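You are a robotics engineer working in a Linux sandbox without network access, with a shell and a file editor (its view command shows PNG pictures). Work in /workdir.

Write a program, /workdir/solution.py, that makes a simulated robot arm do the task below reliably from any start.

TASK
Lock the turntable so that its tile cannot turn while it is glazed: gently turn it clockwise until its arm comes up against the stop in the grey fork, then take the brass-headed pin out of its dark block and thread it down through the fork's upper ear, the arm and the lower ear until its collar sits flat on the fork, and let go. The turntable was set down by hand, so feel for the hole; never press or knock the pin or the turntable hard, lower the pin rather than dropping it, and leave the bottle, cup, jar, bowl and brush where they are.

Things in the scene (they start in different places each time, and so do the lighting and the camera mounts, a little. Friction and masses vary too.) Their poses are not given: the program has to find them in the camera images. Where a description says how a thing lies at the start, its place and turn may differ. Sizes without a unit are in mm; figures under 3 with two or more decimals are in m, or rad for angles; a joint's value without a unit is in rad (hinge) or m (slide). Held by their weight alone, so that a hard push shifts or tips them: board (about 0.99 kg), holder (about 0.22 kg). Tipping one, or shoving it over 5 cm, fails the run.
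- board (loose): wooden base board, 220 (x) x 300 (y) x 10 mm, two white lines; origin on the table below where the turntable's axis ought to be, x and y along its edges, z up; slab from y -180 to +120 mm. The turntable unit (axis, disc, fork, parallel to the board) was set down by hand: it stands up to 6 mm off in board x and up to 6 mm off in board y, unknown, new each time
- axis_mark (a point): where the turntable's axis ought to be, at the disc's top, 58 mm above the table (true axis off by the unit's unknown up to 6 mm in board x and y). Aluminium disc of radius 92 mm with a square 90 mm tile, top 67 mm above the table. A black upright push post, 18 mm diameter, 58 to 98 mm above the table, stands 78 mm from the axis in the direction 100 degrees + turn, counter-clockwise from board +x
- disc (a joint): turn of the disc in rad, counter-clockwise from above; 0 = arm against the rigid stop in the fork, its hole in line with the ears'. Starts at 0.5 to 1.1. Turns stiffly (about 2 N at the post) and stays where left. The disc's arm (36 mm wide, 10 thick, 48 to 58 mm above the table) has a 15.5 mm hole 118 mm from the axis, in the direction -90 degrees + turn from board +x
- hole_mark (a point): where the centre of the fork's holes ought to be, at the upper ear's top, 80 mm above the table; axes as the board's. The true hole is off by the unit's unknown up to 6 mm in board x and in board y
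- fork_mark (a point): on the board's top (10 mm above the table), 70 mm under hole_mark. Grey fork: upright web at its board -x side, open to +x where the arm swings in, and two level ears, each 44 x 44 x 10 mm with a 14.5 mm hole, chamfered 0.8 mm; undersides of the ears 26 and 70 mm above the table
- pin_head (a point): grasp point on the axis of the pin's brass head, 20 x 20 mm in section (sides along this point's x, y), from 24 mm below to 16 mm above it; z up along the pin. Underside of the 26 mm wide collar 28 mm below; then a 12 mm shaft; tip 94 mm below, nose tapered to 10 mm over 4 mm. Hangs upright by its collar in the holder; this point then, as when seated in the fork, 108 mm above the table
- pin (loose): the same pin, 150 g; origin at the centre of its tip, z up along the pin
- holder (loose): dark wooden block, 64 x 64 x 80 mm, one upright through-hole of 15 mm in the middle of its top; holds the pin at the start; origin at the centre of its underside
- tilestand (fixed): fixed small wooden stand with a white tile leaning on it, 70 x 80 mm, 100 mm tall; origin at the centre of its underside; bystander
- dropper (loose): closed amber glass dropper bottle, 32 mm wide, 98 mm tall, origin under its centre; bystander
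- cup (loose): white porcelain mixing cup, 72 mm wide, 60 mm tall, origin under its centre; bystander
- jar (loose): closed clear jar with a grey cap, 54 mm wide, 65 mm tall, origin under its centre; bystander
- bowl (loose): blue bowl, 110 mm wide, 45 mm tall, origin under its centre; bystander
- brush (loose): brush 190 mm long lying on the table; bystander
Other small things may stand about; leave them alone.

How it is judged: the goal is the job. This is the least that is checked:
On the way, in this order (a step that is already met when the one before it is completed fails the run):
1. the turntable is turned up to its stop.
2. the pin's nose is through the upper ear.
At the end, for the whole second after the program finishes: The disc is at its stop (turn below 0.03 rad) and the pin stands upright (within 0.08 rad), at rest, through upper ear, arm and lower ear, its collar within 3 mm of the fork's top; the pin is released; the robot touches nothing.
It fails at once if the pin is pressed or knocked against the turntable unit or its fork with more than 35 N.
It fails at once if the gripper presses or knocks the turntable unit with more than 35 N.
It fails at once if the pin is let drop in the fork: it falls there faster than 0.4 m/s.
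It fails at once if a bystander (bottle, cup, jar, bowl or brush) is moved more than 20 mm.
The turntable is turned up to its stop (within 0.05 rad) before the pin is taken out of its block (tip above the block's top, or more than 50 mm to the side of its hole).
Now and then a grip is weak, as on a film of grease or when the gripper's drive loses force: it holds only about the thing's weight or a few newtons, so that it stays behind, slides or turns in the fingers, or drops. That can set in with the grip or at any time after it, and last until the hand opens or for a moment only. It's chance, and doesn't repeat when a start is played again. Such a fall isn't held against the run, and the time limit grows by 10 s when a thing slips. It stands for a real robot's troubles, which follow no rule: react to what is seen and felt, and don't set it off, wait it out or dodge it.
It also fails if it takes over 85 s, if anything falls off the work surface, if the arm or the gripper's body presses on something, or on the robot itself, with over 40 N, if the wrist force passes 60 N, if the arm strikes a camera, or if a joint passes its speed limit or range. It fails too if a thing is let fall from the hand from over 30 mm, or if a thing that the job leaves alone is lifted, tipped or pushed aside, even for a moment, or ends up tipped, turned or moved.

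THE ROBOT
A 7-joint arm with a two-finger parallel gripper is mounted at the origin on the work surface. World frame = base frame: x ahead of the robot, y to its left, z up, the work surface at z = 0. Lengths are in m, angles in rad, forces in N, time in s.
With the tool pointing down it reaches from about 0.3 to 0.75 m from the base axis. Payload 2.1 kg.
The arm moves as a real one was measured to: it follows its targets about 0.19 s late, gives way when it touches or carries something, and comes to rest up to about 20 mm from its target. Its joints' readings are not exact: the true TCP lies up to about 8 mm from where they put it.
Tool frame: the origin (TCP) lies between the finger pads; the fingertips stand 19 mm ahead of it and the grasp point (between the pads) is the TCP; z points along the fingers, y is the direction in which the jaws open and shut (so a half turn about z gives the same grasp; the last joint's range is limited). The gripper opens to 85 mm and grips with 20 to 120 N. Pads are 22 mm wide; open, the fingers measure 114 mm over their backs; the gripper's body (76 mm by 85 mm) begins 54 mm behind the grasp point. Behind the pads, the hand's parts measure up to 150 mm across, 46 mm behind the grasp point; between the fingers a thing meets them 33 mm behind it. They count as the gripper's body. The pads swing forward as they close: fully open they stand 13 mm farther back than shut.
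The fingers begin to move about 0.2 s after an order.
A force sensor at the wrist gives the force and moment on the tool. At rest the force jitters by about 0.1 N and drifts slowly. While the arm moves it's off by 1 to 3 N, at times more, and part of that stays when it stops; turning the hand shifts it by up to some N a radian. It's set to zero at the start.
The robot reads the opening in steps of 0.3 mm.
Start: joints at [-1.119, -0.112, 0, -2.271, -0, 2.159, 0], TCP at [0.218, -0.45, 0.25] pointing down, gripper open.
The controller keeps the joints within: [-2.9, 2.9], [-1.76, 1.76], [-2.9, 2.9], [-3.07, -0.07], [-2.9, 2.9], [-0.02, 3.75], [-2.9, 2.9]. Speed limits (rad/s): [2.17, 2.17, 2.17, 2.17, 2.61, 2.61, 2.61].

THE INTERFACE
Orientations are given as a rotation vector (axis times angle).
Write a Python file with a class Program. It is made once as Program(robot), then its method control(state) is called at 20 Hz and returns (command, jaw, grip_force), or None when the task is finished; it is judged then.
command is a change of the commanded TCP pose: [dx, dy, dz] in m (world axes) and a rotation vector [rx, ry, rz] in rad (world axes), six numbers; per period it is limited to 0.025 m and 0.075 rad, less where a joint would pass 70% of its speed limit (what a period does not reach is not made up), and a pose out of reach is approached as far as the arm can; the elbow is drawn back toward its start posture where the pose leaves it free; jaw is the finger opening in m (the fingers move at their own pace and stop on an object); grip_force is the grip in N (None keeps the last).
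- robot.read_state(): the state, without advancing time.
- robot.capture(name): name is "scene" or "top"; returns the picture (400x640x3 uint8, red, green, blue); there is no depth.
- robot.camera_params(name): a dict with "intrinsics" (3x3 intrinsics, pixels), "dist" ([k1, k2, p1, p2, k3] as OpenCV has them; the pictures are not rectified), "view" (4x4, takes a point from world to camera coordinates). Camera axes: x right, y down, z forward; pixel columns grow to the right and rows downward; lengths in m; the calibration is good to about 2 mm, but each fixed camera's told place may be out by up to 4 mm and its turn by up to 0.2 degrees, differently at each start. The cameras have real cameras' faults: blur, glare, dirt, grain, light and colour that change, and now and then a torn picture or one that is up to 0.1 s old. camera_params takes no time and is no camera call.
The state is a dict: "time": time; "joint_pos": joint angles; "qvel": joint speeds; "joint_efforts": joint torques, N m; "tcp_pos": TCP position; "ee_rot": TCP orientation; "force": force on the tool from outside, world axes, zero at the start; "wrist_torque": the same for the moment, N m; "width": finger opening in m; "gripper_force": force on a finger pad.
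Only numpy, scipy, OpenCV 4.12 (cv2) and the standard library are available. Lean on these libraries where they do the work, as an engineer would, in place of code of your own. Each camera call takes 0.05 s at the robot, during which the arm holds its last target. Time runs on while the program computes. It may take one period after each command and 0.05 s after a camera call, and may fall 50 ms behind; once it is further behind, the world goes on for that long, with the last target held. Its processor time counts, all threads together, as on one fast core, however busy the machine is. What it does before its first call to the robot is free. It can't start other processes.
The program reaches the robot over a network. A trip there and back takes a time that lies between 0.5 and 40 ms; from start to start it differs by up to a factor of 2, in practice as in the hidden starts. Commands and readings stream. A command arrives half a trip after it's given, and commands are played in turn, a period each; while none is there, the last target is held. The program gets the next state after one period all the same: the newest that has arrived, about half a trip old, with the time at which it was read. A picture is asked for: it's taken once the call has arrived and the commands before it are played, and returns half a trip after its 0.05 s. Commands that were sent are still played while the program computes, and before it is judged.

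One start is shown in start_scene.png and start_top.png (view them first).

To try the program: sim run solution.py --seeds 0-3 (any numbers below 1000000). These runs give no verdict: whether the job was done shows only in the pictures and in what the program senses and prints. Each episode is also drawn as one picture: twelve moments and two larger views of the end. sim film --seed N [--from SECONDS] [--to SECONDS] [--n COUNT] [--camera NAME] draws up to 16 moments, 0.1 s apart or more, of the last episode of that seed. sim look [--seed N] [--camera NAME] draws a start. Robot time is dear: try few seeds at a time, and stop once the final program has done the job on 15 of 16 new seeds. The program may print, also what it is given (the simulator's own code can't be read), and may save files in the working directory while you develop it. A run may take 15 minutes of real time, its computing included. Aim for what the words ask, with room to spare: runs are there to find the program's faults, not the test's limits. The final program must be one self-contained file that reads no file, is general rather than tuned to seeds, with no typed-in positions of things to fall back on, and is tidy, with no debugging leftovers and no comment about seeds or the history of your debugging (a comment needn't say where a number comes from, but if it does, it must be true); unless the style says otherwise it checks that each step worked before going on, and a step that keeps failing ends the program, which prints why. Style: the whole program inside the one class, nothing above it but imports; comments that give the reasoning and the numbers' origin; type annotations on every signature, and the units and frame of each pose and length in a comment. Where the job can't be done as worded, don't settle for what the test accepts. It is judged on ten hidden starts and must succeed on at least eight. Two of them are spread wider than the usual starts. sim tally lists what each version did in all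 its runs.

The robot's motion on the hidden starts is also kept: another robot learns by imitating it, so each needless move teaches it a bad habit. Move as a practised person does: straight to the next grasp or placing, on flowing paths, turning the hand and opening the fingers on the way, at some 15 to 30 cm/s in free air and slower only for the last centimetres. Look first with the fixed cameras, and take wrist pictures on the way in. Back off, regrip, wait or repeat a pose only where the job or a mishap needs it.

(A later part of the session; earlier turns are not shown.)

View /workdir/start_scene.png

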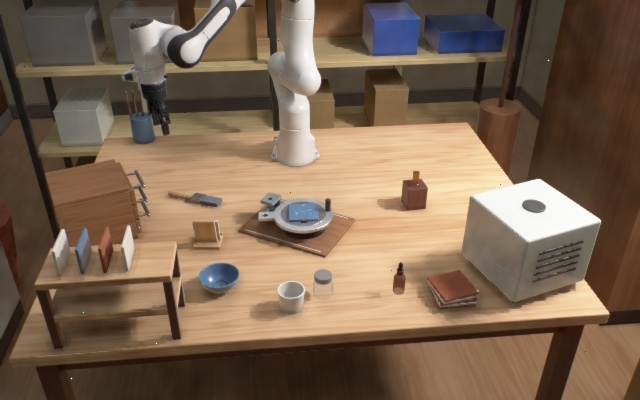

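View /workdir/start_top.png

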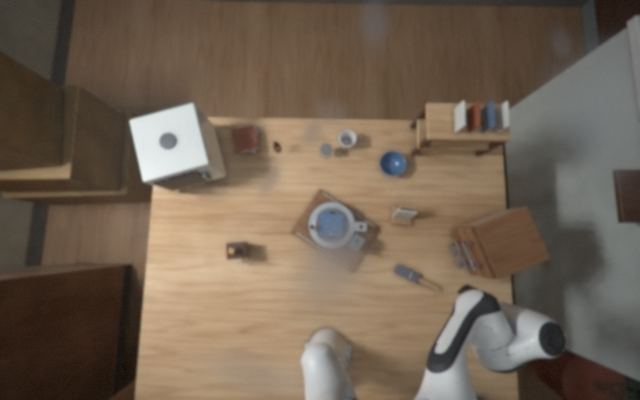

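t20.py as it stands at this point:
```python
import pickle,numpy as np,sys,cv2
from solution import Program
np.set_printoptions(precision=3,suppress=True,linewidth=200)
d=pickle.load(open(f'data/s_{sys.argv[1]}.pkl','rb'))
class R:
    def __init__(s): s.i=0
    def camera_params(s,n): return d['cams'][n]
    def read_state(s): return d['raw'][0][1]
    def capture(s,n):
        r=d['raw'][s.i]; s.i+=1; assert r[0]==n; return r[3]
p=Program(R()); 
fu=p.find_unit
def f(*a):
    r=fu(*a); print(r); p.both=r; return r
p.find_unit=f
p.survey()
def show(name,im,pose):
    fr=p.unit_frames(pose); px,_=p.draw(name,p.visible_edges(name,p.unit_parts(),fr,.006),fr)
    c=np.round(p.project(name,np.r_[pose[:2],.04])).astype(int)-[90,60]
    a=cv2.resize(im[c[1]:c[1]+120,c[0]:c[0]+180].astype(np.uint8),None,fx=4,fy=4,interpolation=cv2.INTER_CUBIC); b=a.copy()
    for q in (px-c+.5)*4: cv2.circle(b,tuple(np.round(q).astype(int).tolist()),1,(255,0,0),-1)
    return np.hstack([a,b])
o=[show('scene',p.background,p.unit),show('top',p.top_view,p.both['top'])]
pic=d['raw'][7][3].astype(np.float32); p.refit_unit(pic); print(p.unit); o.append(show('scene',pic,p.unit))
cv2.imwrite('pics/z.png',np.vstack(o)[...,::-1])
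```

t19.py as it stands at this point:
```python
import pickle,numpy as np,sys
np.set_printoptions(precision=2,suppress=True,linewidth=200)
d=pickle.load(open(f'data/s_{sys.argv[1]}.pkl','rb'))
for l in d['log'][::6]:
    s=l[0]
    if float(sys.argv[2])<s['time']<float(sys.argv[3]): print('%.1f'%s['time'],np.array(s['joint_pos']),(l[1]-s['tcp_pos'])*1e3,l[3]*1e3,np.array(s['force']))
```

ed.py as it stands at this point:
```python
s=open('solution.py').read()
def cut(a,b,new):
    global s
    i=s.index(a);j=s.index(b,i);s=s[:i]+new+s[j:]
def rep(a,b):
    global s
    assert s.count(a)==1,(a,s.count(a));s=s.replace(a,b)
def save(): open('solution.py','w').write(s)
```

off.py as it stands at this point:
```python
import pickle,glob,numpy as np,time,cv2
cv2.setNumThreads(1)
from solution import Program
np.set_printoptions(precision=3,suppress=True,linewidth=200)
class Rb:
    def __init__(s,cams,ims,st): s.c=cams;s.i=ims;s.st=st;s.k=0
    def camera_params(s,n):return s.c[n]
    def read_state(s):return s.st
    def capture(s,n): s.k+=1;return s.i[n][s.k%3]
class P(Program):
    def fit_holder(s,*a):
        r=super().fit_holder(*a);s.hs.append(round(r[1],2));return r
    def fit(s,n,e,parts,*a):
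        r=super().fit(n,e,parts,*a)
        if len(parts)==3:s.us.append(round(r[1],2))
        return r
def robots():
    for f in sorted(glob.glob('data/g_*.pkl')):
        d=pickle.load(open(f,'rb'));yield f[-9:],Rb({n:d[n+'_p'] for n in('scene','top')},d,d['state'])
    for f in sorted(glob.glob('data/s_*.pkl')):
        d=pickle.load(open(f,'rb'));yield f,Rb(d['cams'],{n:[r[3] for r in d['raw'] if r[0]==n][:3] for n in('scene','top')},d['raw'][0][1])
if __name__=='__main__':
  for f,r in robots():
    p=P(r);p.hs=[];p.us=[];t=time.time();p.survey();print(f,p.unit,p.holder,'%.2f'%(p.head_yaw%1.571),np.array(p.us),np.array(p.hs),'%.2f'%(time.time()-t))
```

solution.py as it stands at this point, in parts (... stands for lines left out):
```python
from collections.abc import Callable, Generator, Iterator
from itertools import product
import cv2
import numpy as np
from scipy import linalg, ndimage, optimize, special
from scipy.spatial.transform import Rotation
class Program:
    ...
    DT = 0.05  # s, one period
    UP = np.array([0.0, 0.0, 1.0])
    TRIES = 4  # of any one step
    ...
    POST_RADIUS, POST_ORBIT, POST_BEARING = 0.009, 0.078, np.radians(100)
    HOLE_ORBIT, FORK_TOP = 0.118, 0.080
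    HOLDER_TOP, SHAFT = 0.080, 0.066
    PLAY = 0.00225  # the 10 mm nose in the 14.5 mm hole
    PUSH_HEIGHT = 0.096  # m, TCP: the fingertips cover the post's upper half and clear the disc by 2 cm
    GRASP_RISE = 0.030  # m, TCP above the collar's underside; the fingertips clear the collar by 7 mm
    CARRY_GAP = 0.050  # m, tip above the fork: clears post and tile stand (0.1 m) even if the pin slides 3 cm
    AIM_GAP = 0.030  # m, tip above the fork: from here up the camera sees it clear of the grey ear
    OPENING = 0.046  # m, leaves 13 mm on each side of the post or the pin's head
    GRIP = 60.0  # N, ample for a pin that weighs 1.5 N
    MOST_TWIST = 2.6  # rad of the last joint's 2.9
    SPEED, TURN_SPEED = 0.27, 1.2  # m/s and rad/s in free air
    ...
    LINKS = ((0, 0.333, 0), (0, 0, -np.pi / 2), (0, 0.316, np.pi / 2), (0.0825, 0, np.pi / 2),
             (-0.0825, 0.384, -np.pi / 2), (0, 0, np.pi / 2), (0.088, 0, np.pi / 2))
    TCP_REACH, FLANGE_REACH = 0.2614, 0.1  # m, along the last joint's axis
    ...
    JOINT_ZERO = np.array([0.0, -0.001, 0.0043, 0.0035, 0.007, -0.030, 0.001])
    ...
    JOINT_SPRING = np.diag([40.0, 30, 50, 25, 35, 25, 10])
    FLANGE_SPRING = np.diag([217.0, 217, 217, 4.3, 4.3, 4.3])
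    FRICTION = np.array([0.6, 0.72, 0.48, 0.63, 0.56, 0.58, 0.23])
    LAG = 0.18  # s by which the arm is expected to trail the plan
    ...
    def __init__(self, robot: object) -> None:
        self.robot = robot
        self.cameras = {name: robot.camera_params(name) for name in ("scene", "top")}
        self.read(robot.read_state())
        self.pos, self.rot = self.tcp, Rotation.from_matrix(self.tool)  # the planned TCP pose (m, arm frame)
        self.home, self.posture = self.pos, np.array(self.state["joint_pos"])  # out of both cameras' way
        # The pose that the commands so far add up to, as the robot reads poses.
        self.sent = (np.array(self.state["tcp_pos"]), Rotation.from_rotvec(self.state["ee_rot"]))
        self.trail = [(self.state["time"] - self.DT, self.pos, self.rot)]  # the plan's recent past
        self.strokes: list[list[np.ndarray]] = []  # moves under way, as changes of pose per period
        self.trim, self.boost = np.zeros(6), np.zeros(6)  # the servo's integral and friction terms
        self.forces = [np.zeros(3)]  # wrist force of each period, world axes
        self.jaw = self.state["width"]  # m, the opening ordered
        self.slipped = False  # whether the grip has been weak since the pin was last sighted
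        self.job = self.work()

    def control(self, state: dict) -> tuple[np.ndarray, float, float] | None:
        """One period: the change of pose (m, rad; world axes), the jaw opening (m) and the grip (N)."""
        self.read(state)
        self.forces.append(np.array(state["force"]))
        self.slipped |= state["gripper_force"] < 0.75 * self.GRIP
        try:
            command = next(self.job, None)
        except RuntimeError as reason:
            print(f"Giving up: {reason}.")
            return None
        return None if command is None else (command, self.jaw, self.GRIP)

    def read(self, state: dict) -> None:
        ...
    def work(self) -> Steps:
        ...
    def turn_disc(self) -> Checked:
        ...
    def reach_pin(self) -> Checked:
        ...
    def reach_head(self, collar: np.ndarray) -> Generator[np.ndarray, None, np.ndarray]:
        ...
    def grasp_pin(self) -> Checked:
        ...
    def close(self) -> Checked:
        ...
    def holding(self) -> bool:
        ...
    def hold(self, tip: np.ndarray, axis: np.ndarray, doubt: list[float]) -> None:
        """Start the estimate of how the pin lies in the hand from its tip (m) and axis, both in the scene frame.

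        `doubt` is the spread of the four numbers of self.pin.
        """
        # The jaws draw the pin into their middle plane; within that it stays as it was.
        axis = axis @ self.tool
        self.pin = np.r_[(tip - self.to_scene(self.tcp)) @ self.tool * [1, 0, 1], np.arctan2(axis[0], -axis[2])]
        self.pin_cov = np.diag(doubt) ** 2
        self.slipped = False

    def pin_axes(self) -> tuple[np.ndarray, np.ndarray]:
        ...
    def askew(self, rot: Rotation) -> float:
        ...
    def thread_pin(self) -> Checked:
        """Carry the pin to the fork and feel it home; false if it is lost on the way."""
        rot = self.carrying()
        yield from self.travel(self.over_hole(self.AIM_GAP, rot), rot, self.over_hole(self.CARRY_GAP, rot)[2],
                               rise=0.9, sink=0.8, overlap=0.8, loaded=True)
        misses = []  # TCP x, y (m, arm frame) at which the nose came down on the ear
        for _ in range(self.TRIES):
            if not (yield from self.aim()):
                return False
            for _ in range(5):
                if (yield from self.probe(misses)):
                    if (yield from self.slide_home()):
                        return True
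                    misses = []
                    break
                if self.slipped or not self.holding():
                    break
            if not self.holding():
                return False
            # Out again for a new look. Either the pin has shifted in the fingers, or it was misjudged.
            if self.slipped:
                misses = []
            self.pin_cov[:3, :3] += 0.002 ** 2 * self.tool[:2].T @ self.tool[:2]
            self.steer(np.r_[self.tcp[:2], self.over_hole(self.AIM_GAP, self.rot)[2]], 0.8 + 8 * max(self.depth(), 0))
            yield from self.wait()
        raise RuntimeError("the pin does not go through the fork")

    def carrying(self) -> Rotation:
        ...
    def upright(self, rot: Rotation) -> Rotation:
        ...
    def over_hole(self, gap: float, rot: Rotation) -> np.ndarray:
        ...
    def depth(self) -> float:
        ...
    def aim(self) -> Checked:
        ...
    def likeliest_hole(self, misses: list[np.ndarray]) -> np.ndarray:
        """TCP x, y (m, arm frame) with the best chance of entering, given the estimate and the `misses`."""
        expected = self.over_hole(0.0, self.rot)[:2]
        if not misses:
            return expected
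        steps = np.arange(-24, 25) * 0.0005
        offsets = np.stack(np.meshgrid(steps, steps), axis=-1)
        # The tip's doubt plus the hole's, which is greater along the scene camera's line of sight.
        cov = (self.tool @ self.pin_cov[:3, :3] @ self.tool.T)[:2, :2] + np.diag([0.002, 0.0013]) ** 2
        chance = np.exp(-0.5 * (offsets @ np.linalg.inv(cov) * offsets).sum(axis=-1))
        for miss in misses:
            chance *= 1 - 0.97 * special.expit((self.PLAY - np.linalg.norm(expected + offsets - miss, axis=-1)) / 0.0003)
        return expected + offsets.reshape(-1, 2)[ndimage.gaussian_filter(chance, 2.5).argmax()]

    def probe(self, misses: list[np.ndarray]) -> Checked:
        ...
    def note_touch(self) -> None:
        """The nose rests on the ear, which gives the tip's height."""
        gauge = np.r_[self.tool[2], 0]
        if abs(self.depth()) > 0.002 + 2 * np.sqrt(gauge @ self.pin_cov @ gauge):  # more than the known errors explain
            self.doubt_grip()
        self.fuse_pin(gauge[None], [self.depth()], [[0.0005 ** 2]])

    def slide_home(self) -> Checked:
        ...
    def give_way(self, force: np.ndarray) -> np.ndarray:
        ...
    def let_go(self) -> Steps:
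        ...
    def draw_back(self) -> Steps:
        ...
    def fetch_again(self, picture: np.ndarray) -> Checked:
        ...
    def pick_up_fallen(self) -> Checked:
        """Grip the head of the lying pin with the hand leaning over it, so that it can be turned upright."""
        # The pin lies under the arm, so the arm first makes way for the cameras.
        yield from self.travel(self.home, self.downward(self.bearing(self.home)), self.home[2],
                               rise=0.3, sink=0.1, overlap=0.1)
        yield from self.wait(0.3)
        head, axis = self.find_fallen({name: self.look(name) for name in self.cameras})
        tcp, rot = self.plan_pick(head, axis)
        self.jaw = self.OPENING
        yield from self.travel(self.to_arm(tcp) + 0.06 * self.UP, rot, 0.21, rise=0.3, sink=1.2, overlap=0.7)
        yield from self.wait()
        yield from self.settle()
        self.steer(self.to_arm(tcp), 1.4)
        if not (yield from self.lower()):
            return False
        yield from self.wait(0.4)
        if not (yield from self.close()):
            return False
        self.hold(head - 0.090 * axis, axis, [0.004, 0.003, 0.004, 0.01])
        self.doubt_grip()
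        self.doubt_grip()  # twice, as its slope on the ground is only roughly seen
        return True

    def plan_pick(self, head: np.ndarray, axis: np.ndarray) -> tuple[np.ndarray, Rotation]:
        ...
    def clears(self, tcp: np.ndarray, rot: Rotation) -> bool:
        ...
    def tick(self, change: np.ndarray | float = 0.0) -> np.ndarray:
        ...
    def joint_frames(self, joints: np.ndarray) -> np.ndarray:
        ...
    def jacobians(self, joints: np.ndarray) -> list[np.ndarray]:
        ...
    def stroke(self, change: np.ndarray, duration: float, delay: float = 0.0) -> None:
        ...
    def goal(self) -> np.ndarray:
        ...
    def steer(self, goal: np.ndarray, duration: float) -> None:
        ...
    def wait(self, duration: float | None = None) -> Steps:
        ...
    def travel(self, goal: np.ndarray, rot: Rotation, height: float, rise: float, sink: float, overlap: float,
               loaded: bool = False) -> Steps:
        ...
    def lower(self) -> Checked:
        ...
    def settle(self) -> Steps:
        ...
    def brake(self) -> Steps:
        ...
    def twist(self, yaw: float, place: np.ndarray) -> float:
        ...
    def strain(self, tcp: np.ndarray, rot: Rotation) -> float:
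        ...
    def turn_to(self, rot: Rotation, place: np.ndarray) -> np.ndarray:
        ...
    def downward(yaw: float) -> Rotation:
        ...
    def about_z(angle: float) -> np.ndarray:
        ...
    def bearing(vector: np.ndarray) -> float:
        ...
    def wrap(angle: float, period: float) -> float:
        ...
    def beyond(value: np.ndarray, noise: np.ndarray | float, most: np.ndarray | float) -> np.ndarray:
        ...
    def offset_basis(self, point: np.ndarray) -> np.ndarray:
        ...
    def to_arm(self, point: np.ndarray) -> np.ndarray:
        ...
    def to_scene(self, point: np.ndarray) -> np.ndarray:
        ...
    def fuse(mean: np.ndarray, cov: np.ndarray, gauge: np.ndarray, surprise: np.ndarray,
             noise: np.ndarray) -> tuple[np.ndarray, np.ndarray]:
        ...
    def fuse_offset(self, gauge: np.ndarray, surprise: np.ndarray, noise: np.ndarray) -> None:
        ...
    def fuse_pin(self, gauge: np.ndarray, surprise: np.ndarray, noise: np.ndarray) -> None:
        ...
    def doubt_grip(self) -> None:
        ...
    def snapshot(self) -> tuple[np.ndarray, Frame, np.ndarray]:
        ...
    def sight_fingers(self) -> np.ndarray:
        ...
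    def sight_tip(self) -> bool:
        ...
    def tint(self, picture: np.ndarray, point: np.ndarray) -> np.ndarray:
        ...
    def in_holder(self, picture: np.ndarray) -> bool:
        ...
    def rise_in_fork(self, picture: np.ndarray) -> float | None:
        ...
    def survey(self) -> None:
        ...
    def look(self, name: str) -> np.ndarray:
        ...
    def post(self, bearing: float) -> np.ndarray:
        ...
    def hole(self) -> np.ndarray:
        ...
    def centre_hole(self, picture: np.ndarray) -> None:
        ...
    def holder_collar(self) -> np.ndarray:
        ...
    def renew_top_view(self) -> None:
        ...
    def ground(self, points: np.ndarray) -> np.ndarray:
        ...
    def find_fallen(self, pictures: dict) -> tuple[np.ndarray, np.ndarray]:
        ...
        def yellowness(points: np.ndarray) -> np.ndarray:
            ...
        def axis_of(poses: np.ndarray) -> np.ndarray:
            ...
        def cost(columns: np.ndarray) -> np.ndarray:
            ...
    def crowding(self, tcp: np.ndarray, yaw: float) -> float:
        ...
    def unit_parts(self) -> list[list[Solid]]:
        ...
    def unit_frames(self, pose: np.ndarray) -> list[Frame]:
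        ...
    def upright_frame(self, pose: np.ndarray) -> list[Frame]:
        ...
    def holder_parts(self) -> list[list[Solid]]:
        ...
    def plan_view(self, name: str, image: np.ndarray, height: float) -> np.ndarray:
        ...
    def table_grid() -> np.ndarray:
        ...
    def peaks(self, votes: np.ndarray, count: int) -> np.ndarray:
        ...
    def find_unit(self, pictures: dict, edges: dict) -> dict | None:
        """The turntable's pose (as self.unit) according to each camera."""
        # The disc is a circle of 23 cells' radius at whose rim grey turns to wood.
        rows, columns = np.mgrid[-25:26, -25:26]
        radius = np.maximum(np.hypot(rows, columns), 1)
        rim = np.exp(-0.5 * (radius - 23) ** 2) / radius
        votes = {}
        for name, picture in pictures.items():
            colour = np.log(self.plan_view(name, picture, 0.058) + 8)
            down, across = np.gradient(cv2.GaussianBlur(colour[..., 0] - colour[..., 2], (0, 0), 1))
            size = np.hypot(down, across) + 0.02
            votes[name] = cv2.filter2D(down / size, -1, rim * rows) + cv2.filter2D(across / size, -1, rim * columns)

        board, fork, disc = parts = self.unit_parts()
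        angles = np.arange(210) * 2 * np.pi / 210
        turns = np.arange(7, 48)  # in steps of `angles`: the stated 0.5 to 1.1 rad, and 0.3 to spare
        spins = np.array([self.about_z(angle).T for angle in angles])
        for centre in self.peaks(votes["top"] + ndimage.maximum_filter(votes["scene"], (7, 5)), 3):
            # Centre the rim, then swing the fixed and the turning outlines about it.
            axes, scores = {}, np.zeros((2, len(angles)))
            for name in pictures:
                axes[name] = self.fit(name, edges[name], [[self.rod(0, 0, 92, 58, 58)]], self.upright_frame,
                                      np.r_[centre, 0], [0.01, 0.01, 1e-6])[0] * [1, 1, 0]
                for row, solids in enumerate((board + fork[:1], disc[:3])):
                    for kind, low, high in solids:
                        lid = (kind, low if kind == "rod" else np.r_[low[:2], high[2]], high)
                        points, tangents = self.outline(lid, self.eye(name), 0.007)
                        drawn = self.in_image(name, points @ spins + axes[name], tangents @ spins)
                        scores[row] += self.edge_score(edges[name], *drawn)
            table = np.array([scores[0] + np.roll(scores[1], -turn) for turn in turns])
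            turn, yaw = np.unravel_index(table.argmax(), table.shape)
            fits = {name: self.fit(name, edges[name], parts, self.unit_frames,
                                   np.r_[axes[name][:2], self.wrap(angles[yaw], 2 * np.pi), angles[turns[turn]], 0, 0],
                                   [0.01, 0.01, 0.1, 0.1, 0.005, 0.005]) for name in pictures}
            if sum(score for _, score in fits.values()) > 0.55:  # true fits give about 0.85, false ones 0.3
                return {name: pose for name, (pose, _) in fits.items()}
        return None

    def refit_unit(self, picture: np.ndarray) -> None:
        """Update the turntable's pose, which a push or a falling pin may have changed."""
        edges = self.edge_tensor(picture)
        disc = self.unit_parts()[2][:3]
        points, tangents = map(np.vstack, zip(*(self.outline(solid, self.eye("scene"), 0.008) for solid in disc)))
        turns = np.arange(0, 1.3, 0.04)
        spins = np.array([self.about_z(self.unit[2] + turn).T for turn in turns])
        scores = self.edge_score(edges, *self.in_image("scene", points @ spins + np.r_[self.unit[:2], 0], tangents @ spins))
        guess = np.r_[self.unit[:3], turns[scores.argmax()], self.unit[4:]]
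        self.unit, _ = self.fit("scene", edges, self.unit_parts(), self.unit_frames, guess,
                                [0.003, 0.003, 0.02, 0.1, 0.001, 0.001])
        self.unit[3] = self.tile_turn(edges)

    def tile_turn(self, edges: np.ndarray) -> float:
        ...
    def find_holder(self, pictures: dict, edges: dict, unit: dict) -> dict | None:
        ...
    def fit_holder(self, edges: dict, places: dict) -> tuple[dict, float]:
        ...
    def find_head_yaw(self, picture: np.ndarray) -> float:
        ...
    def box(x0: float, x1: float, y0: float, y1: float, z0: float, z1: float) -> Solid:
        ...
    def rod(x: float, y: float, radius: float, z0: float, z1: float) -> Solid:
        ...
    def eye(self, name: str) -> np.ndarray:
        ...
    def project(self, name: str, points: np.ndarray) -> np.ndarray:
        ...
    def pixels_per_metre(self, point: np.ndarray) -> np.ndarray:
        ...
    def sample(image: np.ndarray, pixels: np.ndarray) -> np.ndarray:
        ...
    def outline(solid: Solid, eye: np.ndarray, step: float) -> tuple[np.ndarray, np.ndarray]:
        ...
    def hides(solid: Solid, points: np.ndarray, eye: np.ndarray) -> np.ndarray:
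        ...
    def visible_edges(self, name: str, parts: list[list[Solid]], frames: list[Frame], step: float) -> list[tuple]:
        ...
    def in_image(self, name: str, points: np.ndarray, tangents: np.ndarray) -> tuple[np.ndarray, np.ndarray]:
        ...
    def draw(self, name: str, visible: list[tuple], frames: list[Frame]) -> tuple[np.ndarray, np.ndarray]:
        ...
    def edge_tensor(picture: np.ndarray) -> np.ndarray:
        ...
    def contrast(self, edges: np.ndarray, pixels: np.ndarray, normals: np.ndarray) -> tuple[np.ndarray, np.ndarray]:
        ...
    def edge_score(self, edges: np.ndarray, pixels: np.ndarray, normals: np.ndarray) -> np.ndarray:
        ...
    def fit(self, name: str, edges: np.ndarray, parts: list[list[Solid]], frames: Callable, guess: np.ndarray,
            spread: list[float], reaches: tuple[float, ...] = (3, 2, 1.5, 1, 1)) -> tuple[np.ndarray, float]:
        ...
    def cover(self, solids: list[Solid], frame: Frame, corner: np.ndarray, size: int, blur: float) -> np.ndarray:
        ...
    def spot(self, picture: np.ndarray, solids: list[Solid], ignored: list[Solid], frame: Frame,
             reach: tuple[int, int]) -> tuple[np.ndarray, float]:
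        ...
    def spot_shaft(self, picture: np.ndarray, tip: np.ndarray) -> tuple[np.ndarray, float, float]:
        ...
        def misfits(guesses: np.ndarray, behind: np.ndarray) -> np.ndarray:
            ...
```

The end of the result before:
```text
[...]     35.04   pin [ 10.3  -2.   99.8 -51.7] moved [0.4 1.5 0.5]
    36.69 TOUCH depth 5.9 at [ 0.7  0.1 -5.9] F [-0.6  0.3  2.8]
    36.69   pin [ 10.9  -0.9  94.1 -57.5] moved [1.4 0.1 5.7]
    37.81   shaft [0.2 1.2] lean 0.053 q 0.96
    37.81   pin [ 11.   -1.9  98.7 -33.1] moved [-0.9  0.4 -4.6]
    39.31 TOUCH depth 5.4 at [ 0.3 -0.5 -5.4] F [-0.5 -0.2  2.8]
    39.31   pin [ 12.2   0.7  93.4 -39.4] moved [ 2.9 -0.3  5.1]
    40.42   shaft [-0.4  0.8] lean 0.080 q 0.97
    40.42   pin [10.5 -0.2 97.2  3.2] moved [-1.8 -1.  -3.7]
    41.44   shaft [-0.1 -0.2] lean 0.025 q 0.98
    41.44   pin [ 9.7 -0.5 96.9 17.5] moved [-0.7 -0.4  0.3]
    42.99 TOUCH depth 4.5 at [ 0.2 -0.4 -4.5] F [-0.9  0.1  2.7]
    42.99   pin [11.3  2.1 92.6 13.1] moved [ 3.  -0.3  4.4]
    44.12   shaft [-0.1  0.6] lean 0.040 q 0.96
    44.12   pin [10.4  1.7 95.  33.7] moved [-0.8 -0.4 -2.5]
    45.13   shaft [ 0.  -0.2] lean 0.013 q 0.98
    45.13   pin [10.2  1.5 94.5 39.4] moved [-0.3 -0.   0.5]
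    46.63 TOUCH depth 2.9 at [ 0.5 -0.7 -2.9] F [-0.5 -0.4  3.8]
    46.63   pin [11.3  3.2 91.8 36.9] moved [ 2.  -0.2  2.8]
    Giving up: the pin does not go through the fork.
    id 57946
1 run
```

```bash
cd /workdir && python3 t20.py 57946; python3 t19.py 57946 3 8
```

View /workdir/pics/z.png

```text
{'scene': array([ 0.516,  0.162,  0.3  ,  0.594, -0.003, -0.005]), 'top': array([0.513, 0.147, 0.285, 0.544, 0.001, 0.006])}
[ 0.519  0.16   0.288  0.623 -0.002 -0.005]
3.1 [-0.38 -0.41  0.47 -2.71  0.24  2.35  0.55] [23.8  55.15 -8.59] [17.63 14.47 -1.78] [ 1.91 -0.08 -0.25]
3.4 [-0.29 -0.27  0.55 -2.61  0.18  2.4   0.69] [22.65 50.28 -8.92] [17.01 12.51 -2.06] [ 0.71  0.27 -1.01]
3.7 [-0.21 -0.11  0.58 -2.49  0.06  2.42  0.84] [ 12.01  21.76 -11.92] [15.05  7.45 -3.58] [-0.03  1.59 -0.82]
4.1 [-0.14  0.01  0.54 -2.44 -0.02  2.47  0.91] [  1.17   1.89 -14.72] [ 9.52  1.77 -8.12] [ 0.08  0.81 -0.58]
4.4 [-0.1   0.07  0.49 -2.45 -0.07  2.53  0.94] [ -0.49   6.29 -16.41] [ 7.54  4.34 -6.71] [-0.55  0.05  1.06]
4.7 [-0.03  0.13  0.44 -2.46 -0.1   2.59  0.98] [ 3.59  1.82 -0.87] [11.83  5.27 -1.99] [-0.36  1.3  -0.88]
5.0 [ 0.02  0.14  0.38 -2.45 -0.1   2.6   1.06] [10.76 14.44  2.35] [11.54  6.48 -0.6 ] [ 0.06 -0.84 -0.67]
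5.3 [ 0.11  0.17  0.32 -2.38 -0.1   2.57  1.34] [16.3   9.65 -1.27] [13.02  5.12 -1.74] [-0.35  0.98  0.4 ]
5.6 [ 0.19  0.23  0.25 -2.31 -0.1   2.55  1.6 ] [8.79 3.77 0.51] [12.44  4.49 -1.35] [ 0.99 -0.22 -0.72]
5.9 [ 0.22  0.26  0.22 -2.27 -0.1   2.54  1.63] [2.13 1.64 2.22] [11.16  4.45  0.81] [-0.44 -0.1  -0.13]
6.2 [ 0.23  0.26  0.2  -2.26 -0.1   2.53  1.63] [2.9  1.85 0.32] [11.31  5.28  0.36] [-0.05  0.04 -0.29]
6.5 [ 0.25  0.27  0.18 -2.24 -0.1   2.53  1.62] [2.67 1.66 0.32] [11.44  5.75  0.08] [0.22 0.25 0.03]
6.8 [ 0.27  0.28  0.16 -2.22 -0.09  2.52  1.61] [2.45 1.5  1.03] [11.32  5.69  0.93] [-0.28  0.4  -0.2 ]
7.1 [ 0.28  0.29  0.15 -2.21 -0.08  2.52  1.61] [-4.35 -0.53 -0.13] [3.37 0.44 2.79] [ 0.32  0.55 -0.29]
7.4 [ 0.29  0.29  0.14 -2.22 -0.07  2.52  1.6 ] [-2.13  1.92 14.77] [-0.01 -0.37  8.99] [-0.37 -0.04 -0.72]
7.7 [ 0.3   0.24  0.13 -2.22 -0.06  2.48  1.59] [ 1.29  0.25 39.59] [ 4.43 -0.11 14.74] [-0.26 -0.35 -0.06]
8.0 [ 0.31  0.15  0.11 -2.2  -0.03  2.37  1.55] [  6.11 -22.02  11.96] [ 3.67 -8.96  6.41] [0.53 1.25 1.44]
```

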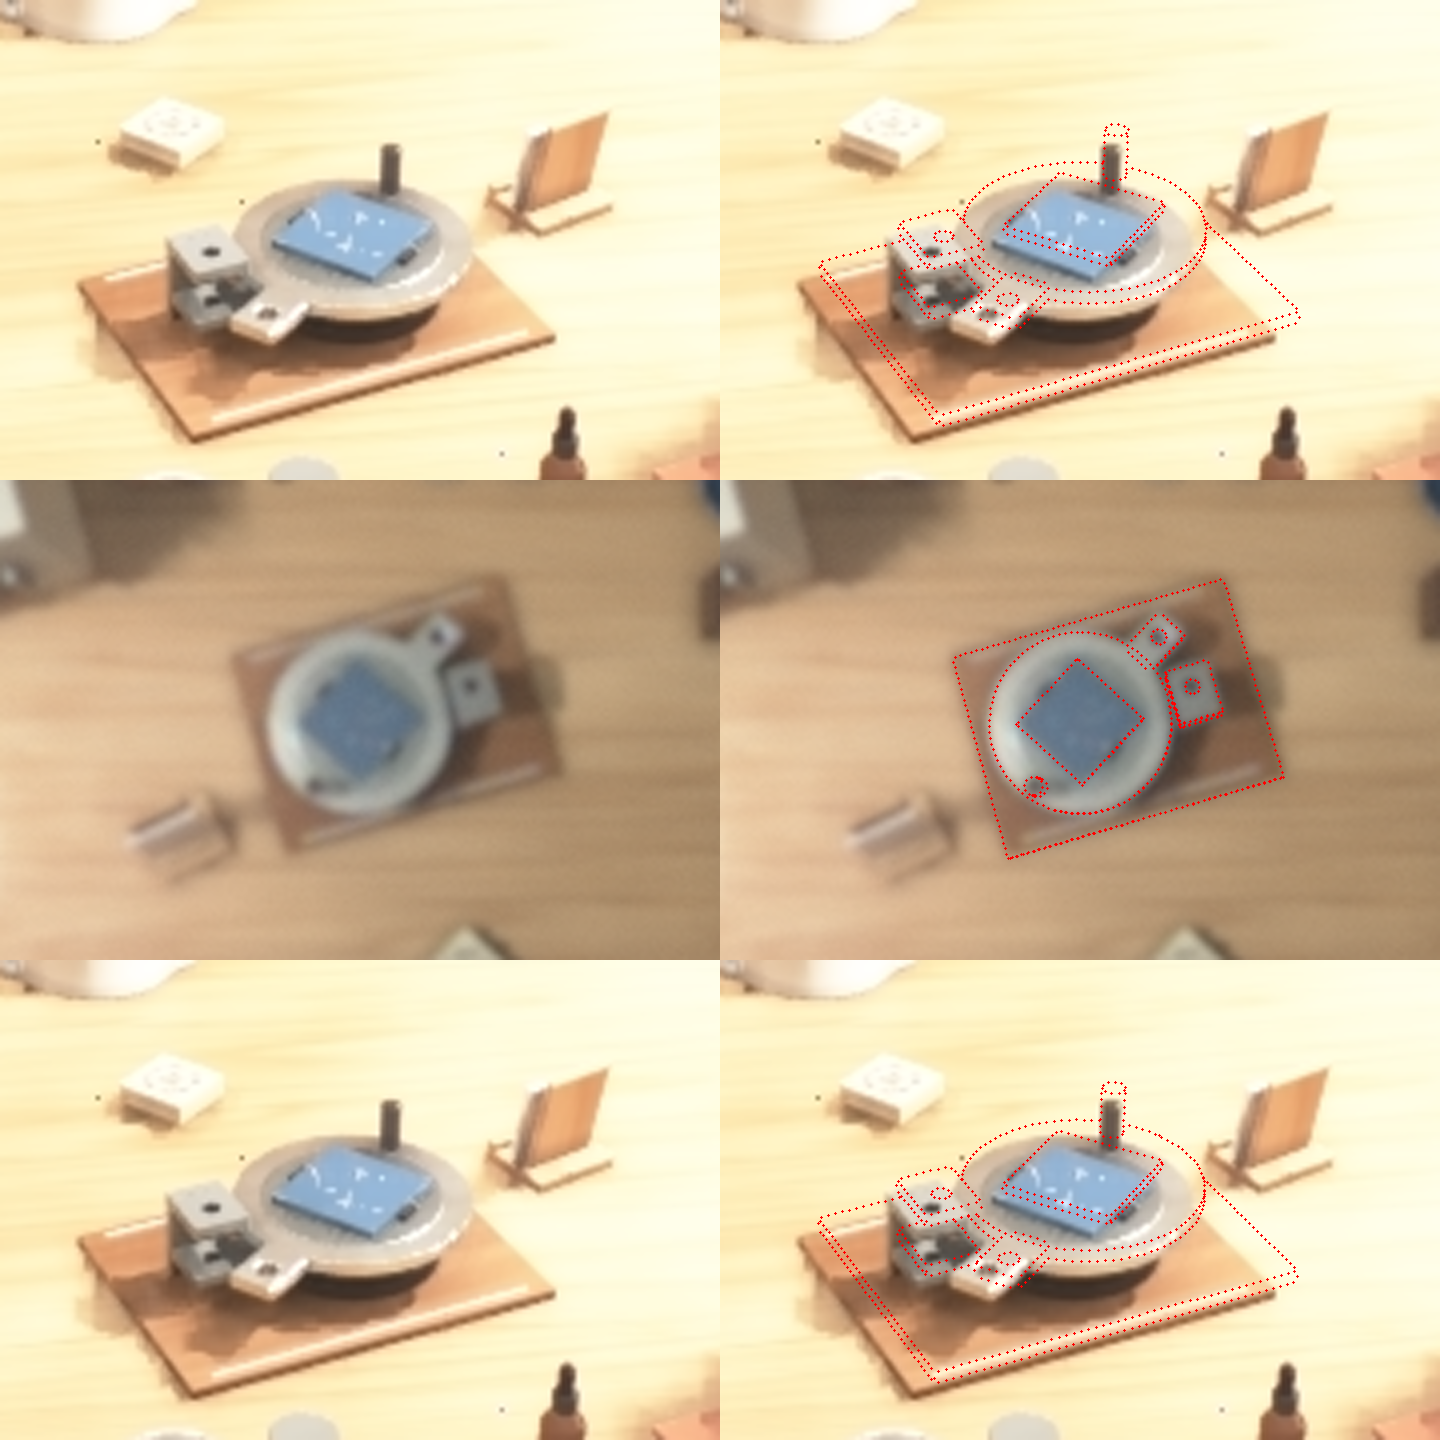

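```bash
cd /workdir && cat > e.py <<'EOF'
from ed import *
cut("            fits = {name: self.fit(name, edges[name], parts, self.unit_frames,\n                                   np.r_[axes","            if sum(score","""            rest = [self.wrap(angles[yaw], 2 * np.pi), angles[turns[turn]], 0, 0]
            fits = {name: self.fit_unit(name, edges[name], np.r_[axes[name][:2], rest]) for name in pictures}
""")
rep("        board, fork, disc = parts = self.unit_parts()\n","        board, fork, disc = self.unit_parts()\n")
rep("""    def refit_unit(self, picture""","""    def fit_unit(self, name: str, edges: np.ndarray, guess: np.ndarray) -> tuple[np.ndarray, float]:
        \"\"\"Fit the turntable in one camera, from a pose (as self.unit) up to 3 cm off; returns pose and score.

        In a glaring picture the rim alone can be centred wrongly, so first the whole outline is slid about.
        \"\"\"
        parts, frames = self.unit_parts(), self.unit_frames(guess)
        pixels, normals = self.draw(name, self.visible_edges(name, parts, frames, 0.008), frames)
        shifts = 0.003 * np.mgrid[-10:11, -10:11, :1].reshape(3, -1).T  # m
        centre = np.r_[guess[:2], 0.058]
        slides = self.project(name, centre + shifts) - self.project(name, centre)
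        shift = shifts[self.edge_score(edges, pixels + slides[:, None], normals).argmax()]
        return self.fit(name, edges, parts, self.unit_frames, np.r_[guess[:2] + shift[:2], guess[2:]],
                        [0.01, 0.01, 0.1, 0.1, 0.005, 0.005])

    def refit_unit(self, picture""")
rep("""        self.slipped = False  # whether the grip has been weak since the pin was last sighted
""","""        # The pad's force (N) when the pin was last gripped or sighted, and whether it has since dropped.
        self.squeeze, self.slipped = 0.0, False
""")
rep("""state["gripper_force"] < 0.75 * self.GRIP
        try""","""state["gripper_force"] < self.squeeze - 0.25 * self.GRIP
        try""")
rep("""        self.pin_cov = np.diag(doubt) ** 2
        self.slipped = False
""","""        self.pin_cov = np.diag(doubt) ** 2
        self.squeeze, self.slipped = self.state["gripper_force"], False
""")
rep("""            self.doubt_grip()
        self.slipped = False
""","""            self.doubt_grip()
        self.squeeze, self.slipped = self.state["gripper_force"], False
""")
rep("""            if not (yield from self.aim()):
                return False
""","""            expected = self.over_hole(0.0, self.rot)
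            if not (yield from self.aim()):
                return False
            if np.linalg.norm((self.over_hole(0.0, self.rot) - expected)[:2]) > self.PLAY:
                misses = []  # the tip is not where it was, so they no longer count
""")
rep("""            if self.slipped:
                misses = []
""","")
save()
EOF
python3 e.py; cat off.py | head -40; cat > t27.py <<'EOF'
import pickle,numpy as np,glob,time
import solution,v21
np.set_printoptions(precision=1,suppress=True,linewidth=200)
for f in sorted(glob.glob('data/s_*.pkl')):
    d=pickle.load(open(f,'rb'))
    if 'raw' not in d: continue
    out=[]
    for M in (v21,solution):
        class R:
            def __init__(s): s.i=0
            def camera_params(s,n): return d['cams'][n]
            def read_state(s): return d['raw'][0][1]
            def capture(s,n):
                r=d['raw'][s.i]; s.i+=1; assert r[0]==n; return r[3]
        p=M.Program(R()); sc=[]
        if M is solution:
            g=p.fit_unit
            def h(*a):
                r=g(*a); sc.append(r[1]); return r
            p.fit_unit=h
        t=time.process_time(); p.survey(); t=time.process_time()-t
        out.append(np.r_[p.unit[:4],p.holder[:2],p.top_shift]*1e3)
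    print(f[7:12],out[1]-out[0],'top',out[1][-2:],np.array(sc)*100,'%.2f s'%t)
EOF
python3 t27.py
```

```text
import pickle,glob,numpy as np,time,cv2
cv2.setNumThreads(1)
from solution import Program
np.set_printoptions(precision=3,suppress=True,linewidth=200)
class Rb:
    def __init__(s,cams,ims,st): s.c=cams;s.i=ims;s.st=st;s.k=0
    def camera_params(s,n):return s.c[n]
    def read_state(s):return s.st
    def capture(s,n): s.k+=1;return s.i[n][s.k%3]
class P(Program):
    def fit_holder(s,*a):
        r=super().fit_holder(*a);s.hs.append(round(r[1],2));return r
    def fit(s,n,e,parts,*a):
        r=super().fit(n,e,parts,*a)
        if len(parts)==3:s.us.append(round(r[1],2))
        return r
def robots():
    for f in sorted(glob.glob('data/g_*.pkl')):
        d=pickle.load(open(f,'rb'));yield f[-9:],Rb({n:d[n+'_p'] for n in('scene','top')},d,d['state'])
    for f in sorted(glob.glob('data/s_*.pkl')):
        d=pickle.load(open(f,'rb'));yield f,Rb(d['cams'],{n:[r[3] for r in d['raw'] if r[0]==n][:3] for n in('scene','top')},d['raw'][0][1])
if __name__=='__main__':
  for f,r in robots():
    p=P(r);p.hs=[];p.us=[];t=time.time();p.survey();print(f,p.unit,p.holder,'%.2f'%(p.head_yaw%1.571),np.array(p.us),np.array(p.hs),'%.2f'%(time.time()-t))
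12279 [-0.1 -0.   0.5 -0.3 -0.   0.   0.1  0. ] top [10.  3.] [47.6 44.4] 0.46 s
12544 [-0.3  0.   0.9 -0.4 -0.   0.   0.3 -0. ] top [-8.1 -3.9] [48.  39.7] 0.45 s
20141 [-0.1  0.  -0.3  0.6 -0.   0.1  0.1 -0. ] top [-8.2 -1. ] [50.1 38.4] 0.29 s
21148 [ -0.6  -0.2  -1.9 -23.7  -0.   -0.    0.6   0.2] top [ 1.  -2.9] [46.  43.7] 0.32 s
24729 [-0.1  0.  -0.  -0.1 -0.  -0.   0.2 -0. ] top [-0.4  0.6] [47.2 40.7] 0.24 s
26380 [-0.   0.  -2.1  1.9 -0.   0.   0.  -0. ] top [ 0.3 -4.6] [43.8 43. ] 0.39 s
28341 [-0.6  0.2  2.1  0.2 -0.  -0.   0.6 -0.2] top [8.4 4. ] [47.9 39.2] 0.45 s
28514 [-0.2  0.   0.7 -0.1 -0.   0.   0.4  0.3] top [-13.1   3.4] [45.  40.5] 0.54 s
33076 [-0.8  0.   0.5  1.6 -0.   0.   0.8 -0. ] top [18.3 -2.8] [45.4 35.4] 0.44 s
34435 [-0.   0.  -0.2  0.2 -0.   0.   0.  -0. ] top [5.5 2.7] [39.7 38.6] 0.40 s
35843 [-0.  -0.1  1.9 -1.8 -0.  -0.   0.   0.1] top [-7.4 -1.9] [47.4 37.9] 0.30 s
37614 [-0.6  0.  -1.2  2.7 -0.  -0.   0.6 -0. ] top [-8.6 -3.6] [46.2 45.6] 0.38 s
39228 [-0.2  0.   0.   0.6 -0.   0.   0.2 -0. ] top [-1.1 -1.7] [48.1 40.4] 0.39 s
40665 [ -2.   -0.4   9.6 -32.6  -0.    0.    2.    0.4] top [-10.1  -2.7] [43.5 37.5] 0.46 s
45706 [-0.1  0.  -0.  -0.3  0.  -0.   0.1 -0. ] top [-5.1  1.7] [44.9 42.7] 0.40 s
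48664 [-0.1  0.  -0.4  0.5 -0.   0.   0.1 -0. ] top [-8.1  8.1] [48.1 42.7] 0.36 s
49191 [-0.   0.   0.   0.3  0.   0.   0.  -0. ] top [-3.9  0. ] [47.3 42.1] 0.44 s
49418 [-0.   0.  -0.6  0.7  0.  -0.   0.  -0. ] top [-12.2   7.3] [45.1 44.5] 0.42 s
49461 [ 0.  0.  0.  0.  0. -0.  0. -0.] top [-7.  -0.8] [46.4 39.6] 0.35 s
49914 [0. 0. 0. 0. 0. 0. 0. 0.] top [-5.8  0.9] [47.2 43.3] 0.48 s
50857 [-0.1  0.   2.  -1.9 -0.   0.   0.1 -0. ] top [ 4.9 -1.5] [44.7 37.3] 0.27 s
51387 [-0. -0.  0. -0.  0. -0.  0.  0.] top [4.6 6.9] [47.2 41. ] 0.27 s
53267 [-0.  -0.   0.2 -0.3 -0.   0.   0.   0. ] top [-2.8  3.9] [45.8 37.4] 0.41 s
53434 [ 0.  0.  0.  0. -0.  0. -0.  0.] top [-8.6  7. ] [43.2 41.6] 0.43 s
56161 [-0.  -0.  -2.5  0.9 -0.   0.   0.   0. ] top [-0.7  4.3] [47.6 35.6] 0.39 s
56867 [0. 0. 0. 0. 0. 0. 0. 0.] top [ 2.8 -6. ] [51.2 41.7] 0.28 s
57946 [ 22.9 -12.6 -11.6 -52.9  16.8   0.7 -22.9  12.6] top [-26.2  -2.6] [15.7 20.4 47.9 45.6] 0.55 s
68766 [ 0.  0.  0.  0. -0. -0. -0.  0.] top [-10.6   2.6] [45.9 43.2] 0.32 s
9560. [ -0.6  -0.1  21.1 -19.3  -0.    0.1   0.6   0.1] top [-13.7   1.5] [48.4 44.1] 0.25 s
```

```bash
cd /workdir && sed -i 's/ndimage.maximum_filter(votes\["scene"\], (7, 5))/ndimage.maximum_filter(votes["scene"], (13, 5))/' solution.py && cat > t28.py <<'EOF'
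import numpy as np,v21,solution
from off import robots
np.set_printoptions(precision=1,suppress=True,linewidth=200)
for (f,r),(_,r2) in zip(robots(),robots()):
    o=[];S=[]
    for M,rb in ((v21,r),(solution,r2)):
        p=M.Program(rb); sc=[]; g=p.fit
        def h(n,e,parts,*a):
            x=g(n,e,parts,*a)
            if len(parts)==3: sc.append(x[1])
            return x
        p.fit=h; p.survey(); o.append(np.r_[p.hole()[:2],p.unit[2:4],p.holder[:2],p.top_shift]*1e3); S.append(np.array(sc)*100)
    d=o[1]-o[0]
    print(f[-9:-4],'hole,yaw,turn,holder',d[:6],'top',o[1][6:],S[0],S[1],'<<<' if np.abs(d[:2]).max()>1 else '')
EOF
python3 t28.py
```

```text
47503 hole,yaw,turn,holder [-0.8  0.1  0.5  1.  -0.   0. ] top [18.3 -2.9] [43.4 35.3] [45.7 35.3] 
21753 hole,yaw,turn,holder [ 0.   0.   0.1 -0.1  0.  -0. ] top [-8.6  7. ] [43.2 41.6] [43.3 41.5] 
36252 hole,yaw,turn,holder [ -0.6  -0.2   1.  -26.1  -0.   -0. ] top [ 1.1 -3. ] [46.9 43.5] [46.2 43.5] 
34667 hole,yaw,turn,holder [-0.1  0.  -0.  -0.3 -0.   0. ] top [-5.1  1.2] [44.9 42.6] [44.9 42.5] 
76553 hole,yaw,turn,holder [  1.4  -1.5  25.8 -19.7  -0.    0. ] top [5.  1.2] [46.  39.6] [48.3 39.6] <<<
50161 hole,yaw,turn,holder [-0.1 -0.   0.   0.1  0.   0. ] top [0.5 4.2] [49.5 45.4] [49.5 45.4] 
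14715 hole,yaw,turn,holder [-0.3  0.  -2.   2.9 -0.   0. ] top [-5.9  0.7] [50.  42.5] [49.9 40.7] 
13217 hole,yaw,turn,holder [-0.1  0.   0.   0.3 -0.   0. ] top [ 3.3 -4.8] [51.7 45. ] [51.6 45. ] 
32357 hole,yaw,turn,holder [  2.    0.9  24.  -21.8   0.    0.1] top [-13.8   1.5] [46.1 44.7] [48.5 44.7] <<<
42296 hole,yaw,turn,holder [ 0.1 -0.   1.7 -1.5  0.   0. ] top [ 5.  -1.8] [44.7 37.8] [44.8 37.8] 
05442 hole,yaw,turn,holder [-0.2  0.   1.   0.3 -0.   0. ] top [-8.1 -4. ] [48.  39.7] [48.  39.7] 
60647 hole,yaw,turn,holder [-0.3  0.2 -2.3  0.7 -0.  -0. ] top [-0.8  4.3] [47.6 35.8] [47.7 35.8] 
63047 hole,yaw,turn,holder [-0.2  0.1  0.7 -0.2 -0.   0. ] top [-13.   3.] [45.3 39.5] [45.  40.4] 
16744 hole,yaw,turn,holder [-0.   0.  -0.1  0.1  0.   0. ] top [-1.8  1.5] [45.9 42.4] [45.9 42.5] 
12279 hole,yaw,turn,holder [-0.1 -0.   0.5 -0.3 -0.   0. ] top [10.  3.] [47.5 44.4] [47.6 44.4] 
12544 hole,yaw,turn,holder [-0.2 -0.   0.9 -0.4 -0.   0. ] top [-8.1 -3.9] [48.  39.7] [48.  39.7] 
20141 hole,yaw,turn,holder [-0.1  0.  -0.3  0.6 -0.   0.1] top [-8.2 -1. ] [50.1 38.4] [50.1 38.4] 
21148 hole,yaw,turn,holder [ -0.8  -0.2  -1.9 -23.7  -0.   -0. ] top [ 1.  -2.9] [46.8 43.7] [46.  43.7] 
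24729 hole,yaw,turn,holder [-0.1  0.  -0.  -0.1 -0.  -0. ] top [-0.4  0.6] [47.1 40.8] [47.2 40.7] 
26380 hole,yaw,turn,holder [-0.3  0.  -2.1  1.9 -0.   0. ] top [ 0.3 -4.6] [43.8 43. ] [43.8 43. ] 
28341 hole,yaw,turn,holder [-0.4  0.1  2.1  0.2 -0.  -0. ] top [8.4 4. ] [47.9 39.2] [47.9 39.2] 
28514 hole,yaw,turn,holder [-0.2  0.1  0.6 -0.  -0.   0. ] top [-13.1   3.4] [45.2 38.9] [45.  40.6] 
33076 hole,yaw,turn,holder [-0.7  0.   0.5  1.6 -0.   0. ] top [18.3 -2.8] [43.  35.4] [45.4 35.4] 
34435 hole,yaw,turn,holder [-0.   0.  -0.2  0.2 -0.   0. ] top [5.5 2.7] [39.7 38.6] [39.7 38.6] 
35843 hole,yaw,turn,holder [ 0.2  0.   1.9 -1.8 -0.  -0. ] top [-7.4 -1.9] [47.2 37.9] [47.4 37.9] 
37614 hole,yaw,turn,holder [-0.6 -0.  -0.3  2.  -0.  -0. ] top [-8.5 -3.5] [43.7 45.6] [46.3 45.6] 
39228 hole,yaw,turn,holder [-0.2  0.   0.   0.6 -0.   0. ] top [-1.1 -1.7] [48.1 40.4] [48.1 40.4] 
40665 hole,yaw,turn,holder [ -0.9  -0.8   9.6 -32.6  -0.    0. ] top [-10.1  -2.7] [44.  37.5] [43.5 37.5] 
45706 hole,yaw,turn,holder [-0.1  0.  -0.1 -0.1  0.  -0. ] top [-5.1  1.8] [44.9 42.7] [44.9 42.7] 
48664 hole,yaw,turn,holder [-0.1 -0.  -0.3  0.4  0.  -0. ] top [-8.2  8.1] [48.1 42.7] [48.1 42.7] 
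49191 hole,yaw,turn,holder [-0.   0.   0.   0.3  0.   0. ] top [-3.9  0. ] [47.3 42.1] [47.3 42.1] 
49418 hole,yaw,turn,holder [ 0.3  0.1  4.1 -3.6  0.  -0. ] top [-12.3   7.2] [45.1 44.5] [45.2 45.4] 
49461 hole,yaw,turn,holder [ 0.  0.  0.  0.  0. -0.] top [-7.  -0.8] [46.4 39.6] [46.4 39.6] 
49914 hole,yaw,turn,holder [0. 0. 0. 0. 0. 0.] top [-5.8  0.9] [47.2 43.3] [47.2 43.3] 
50857 hole,yaw,turn,holder [ 0.2 -0.   2.  -1.9 -0.   0. ] top [ 4.9 -1.5] [44.6 37.3] [44.7 37.3] 
51387 hole,yaw,turn,holder [-0. -0.  0. -0.  0. -0.] top [4.6 6.9] [47.2 41. ] [47.2 41. ] 
53267 hole,yaw,turn,holder [-0.  -0.   0.2 -0.3 -0.   0. ] top [-2.8  3.9] [45.6 37.4] [45.8 37.4] 
53434 hole,yaw,turn,holder [ 0. -0. -0. -0.  0. -0.] top [-8.6  7. ] [43.2 41.7] [43.2 41.6] 
56161 hole,yaw,turn,holder [-0.2  0.2 -2.5  0.9 -0.   0. ] top [-0.7  4.3] [47.6 35.6] [47.6 35.6] 
56867 hole,yaw,turn,holder [0. 0. 0. 0. 0. 0.] top [ 2.8 -6. ] [51.2 41.7] [51.2 41.7] 
Traceback (most recent call last):
  File "/workdir/t28.py", line 12, in <module>
    p.fit=h; p.survey(); o.append(np.r_[p.hole()[:2],p.unit[2:4],p.holder[:2],p.top_shift]*1e3); S.append(np.array(sc)*100)
             ~~~~~~~~^^
  File "/workdir/solution.py", line 836, in survey
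    raise RuntimeError("the pin's holder is not seen" if unit else "the turntable is not seen")
RuntimeError: the turntable is not seen
```

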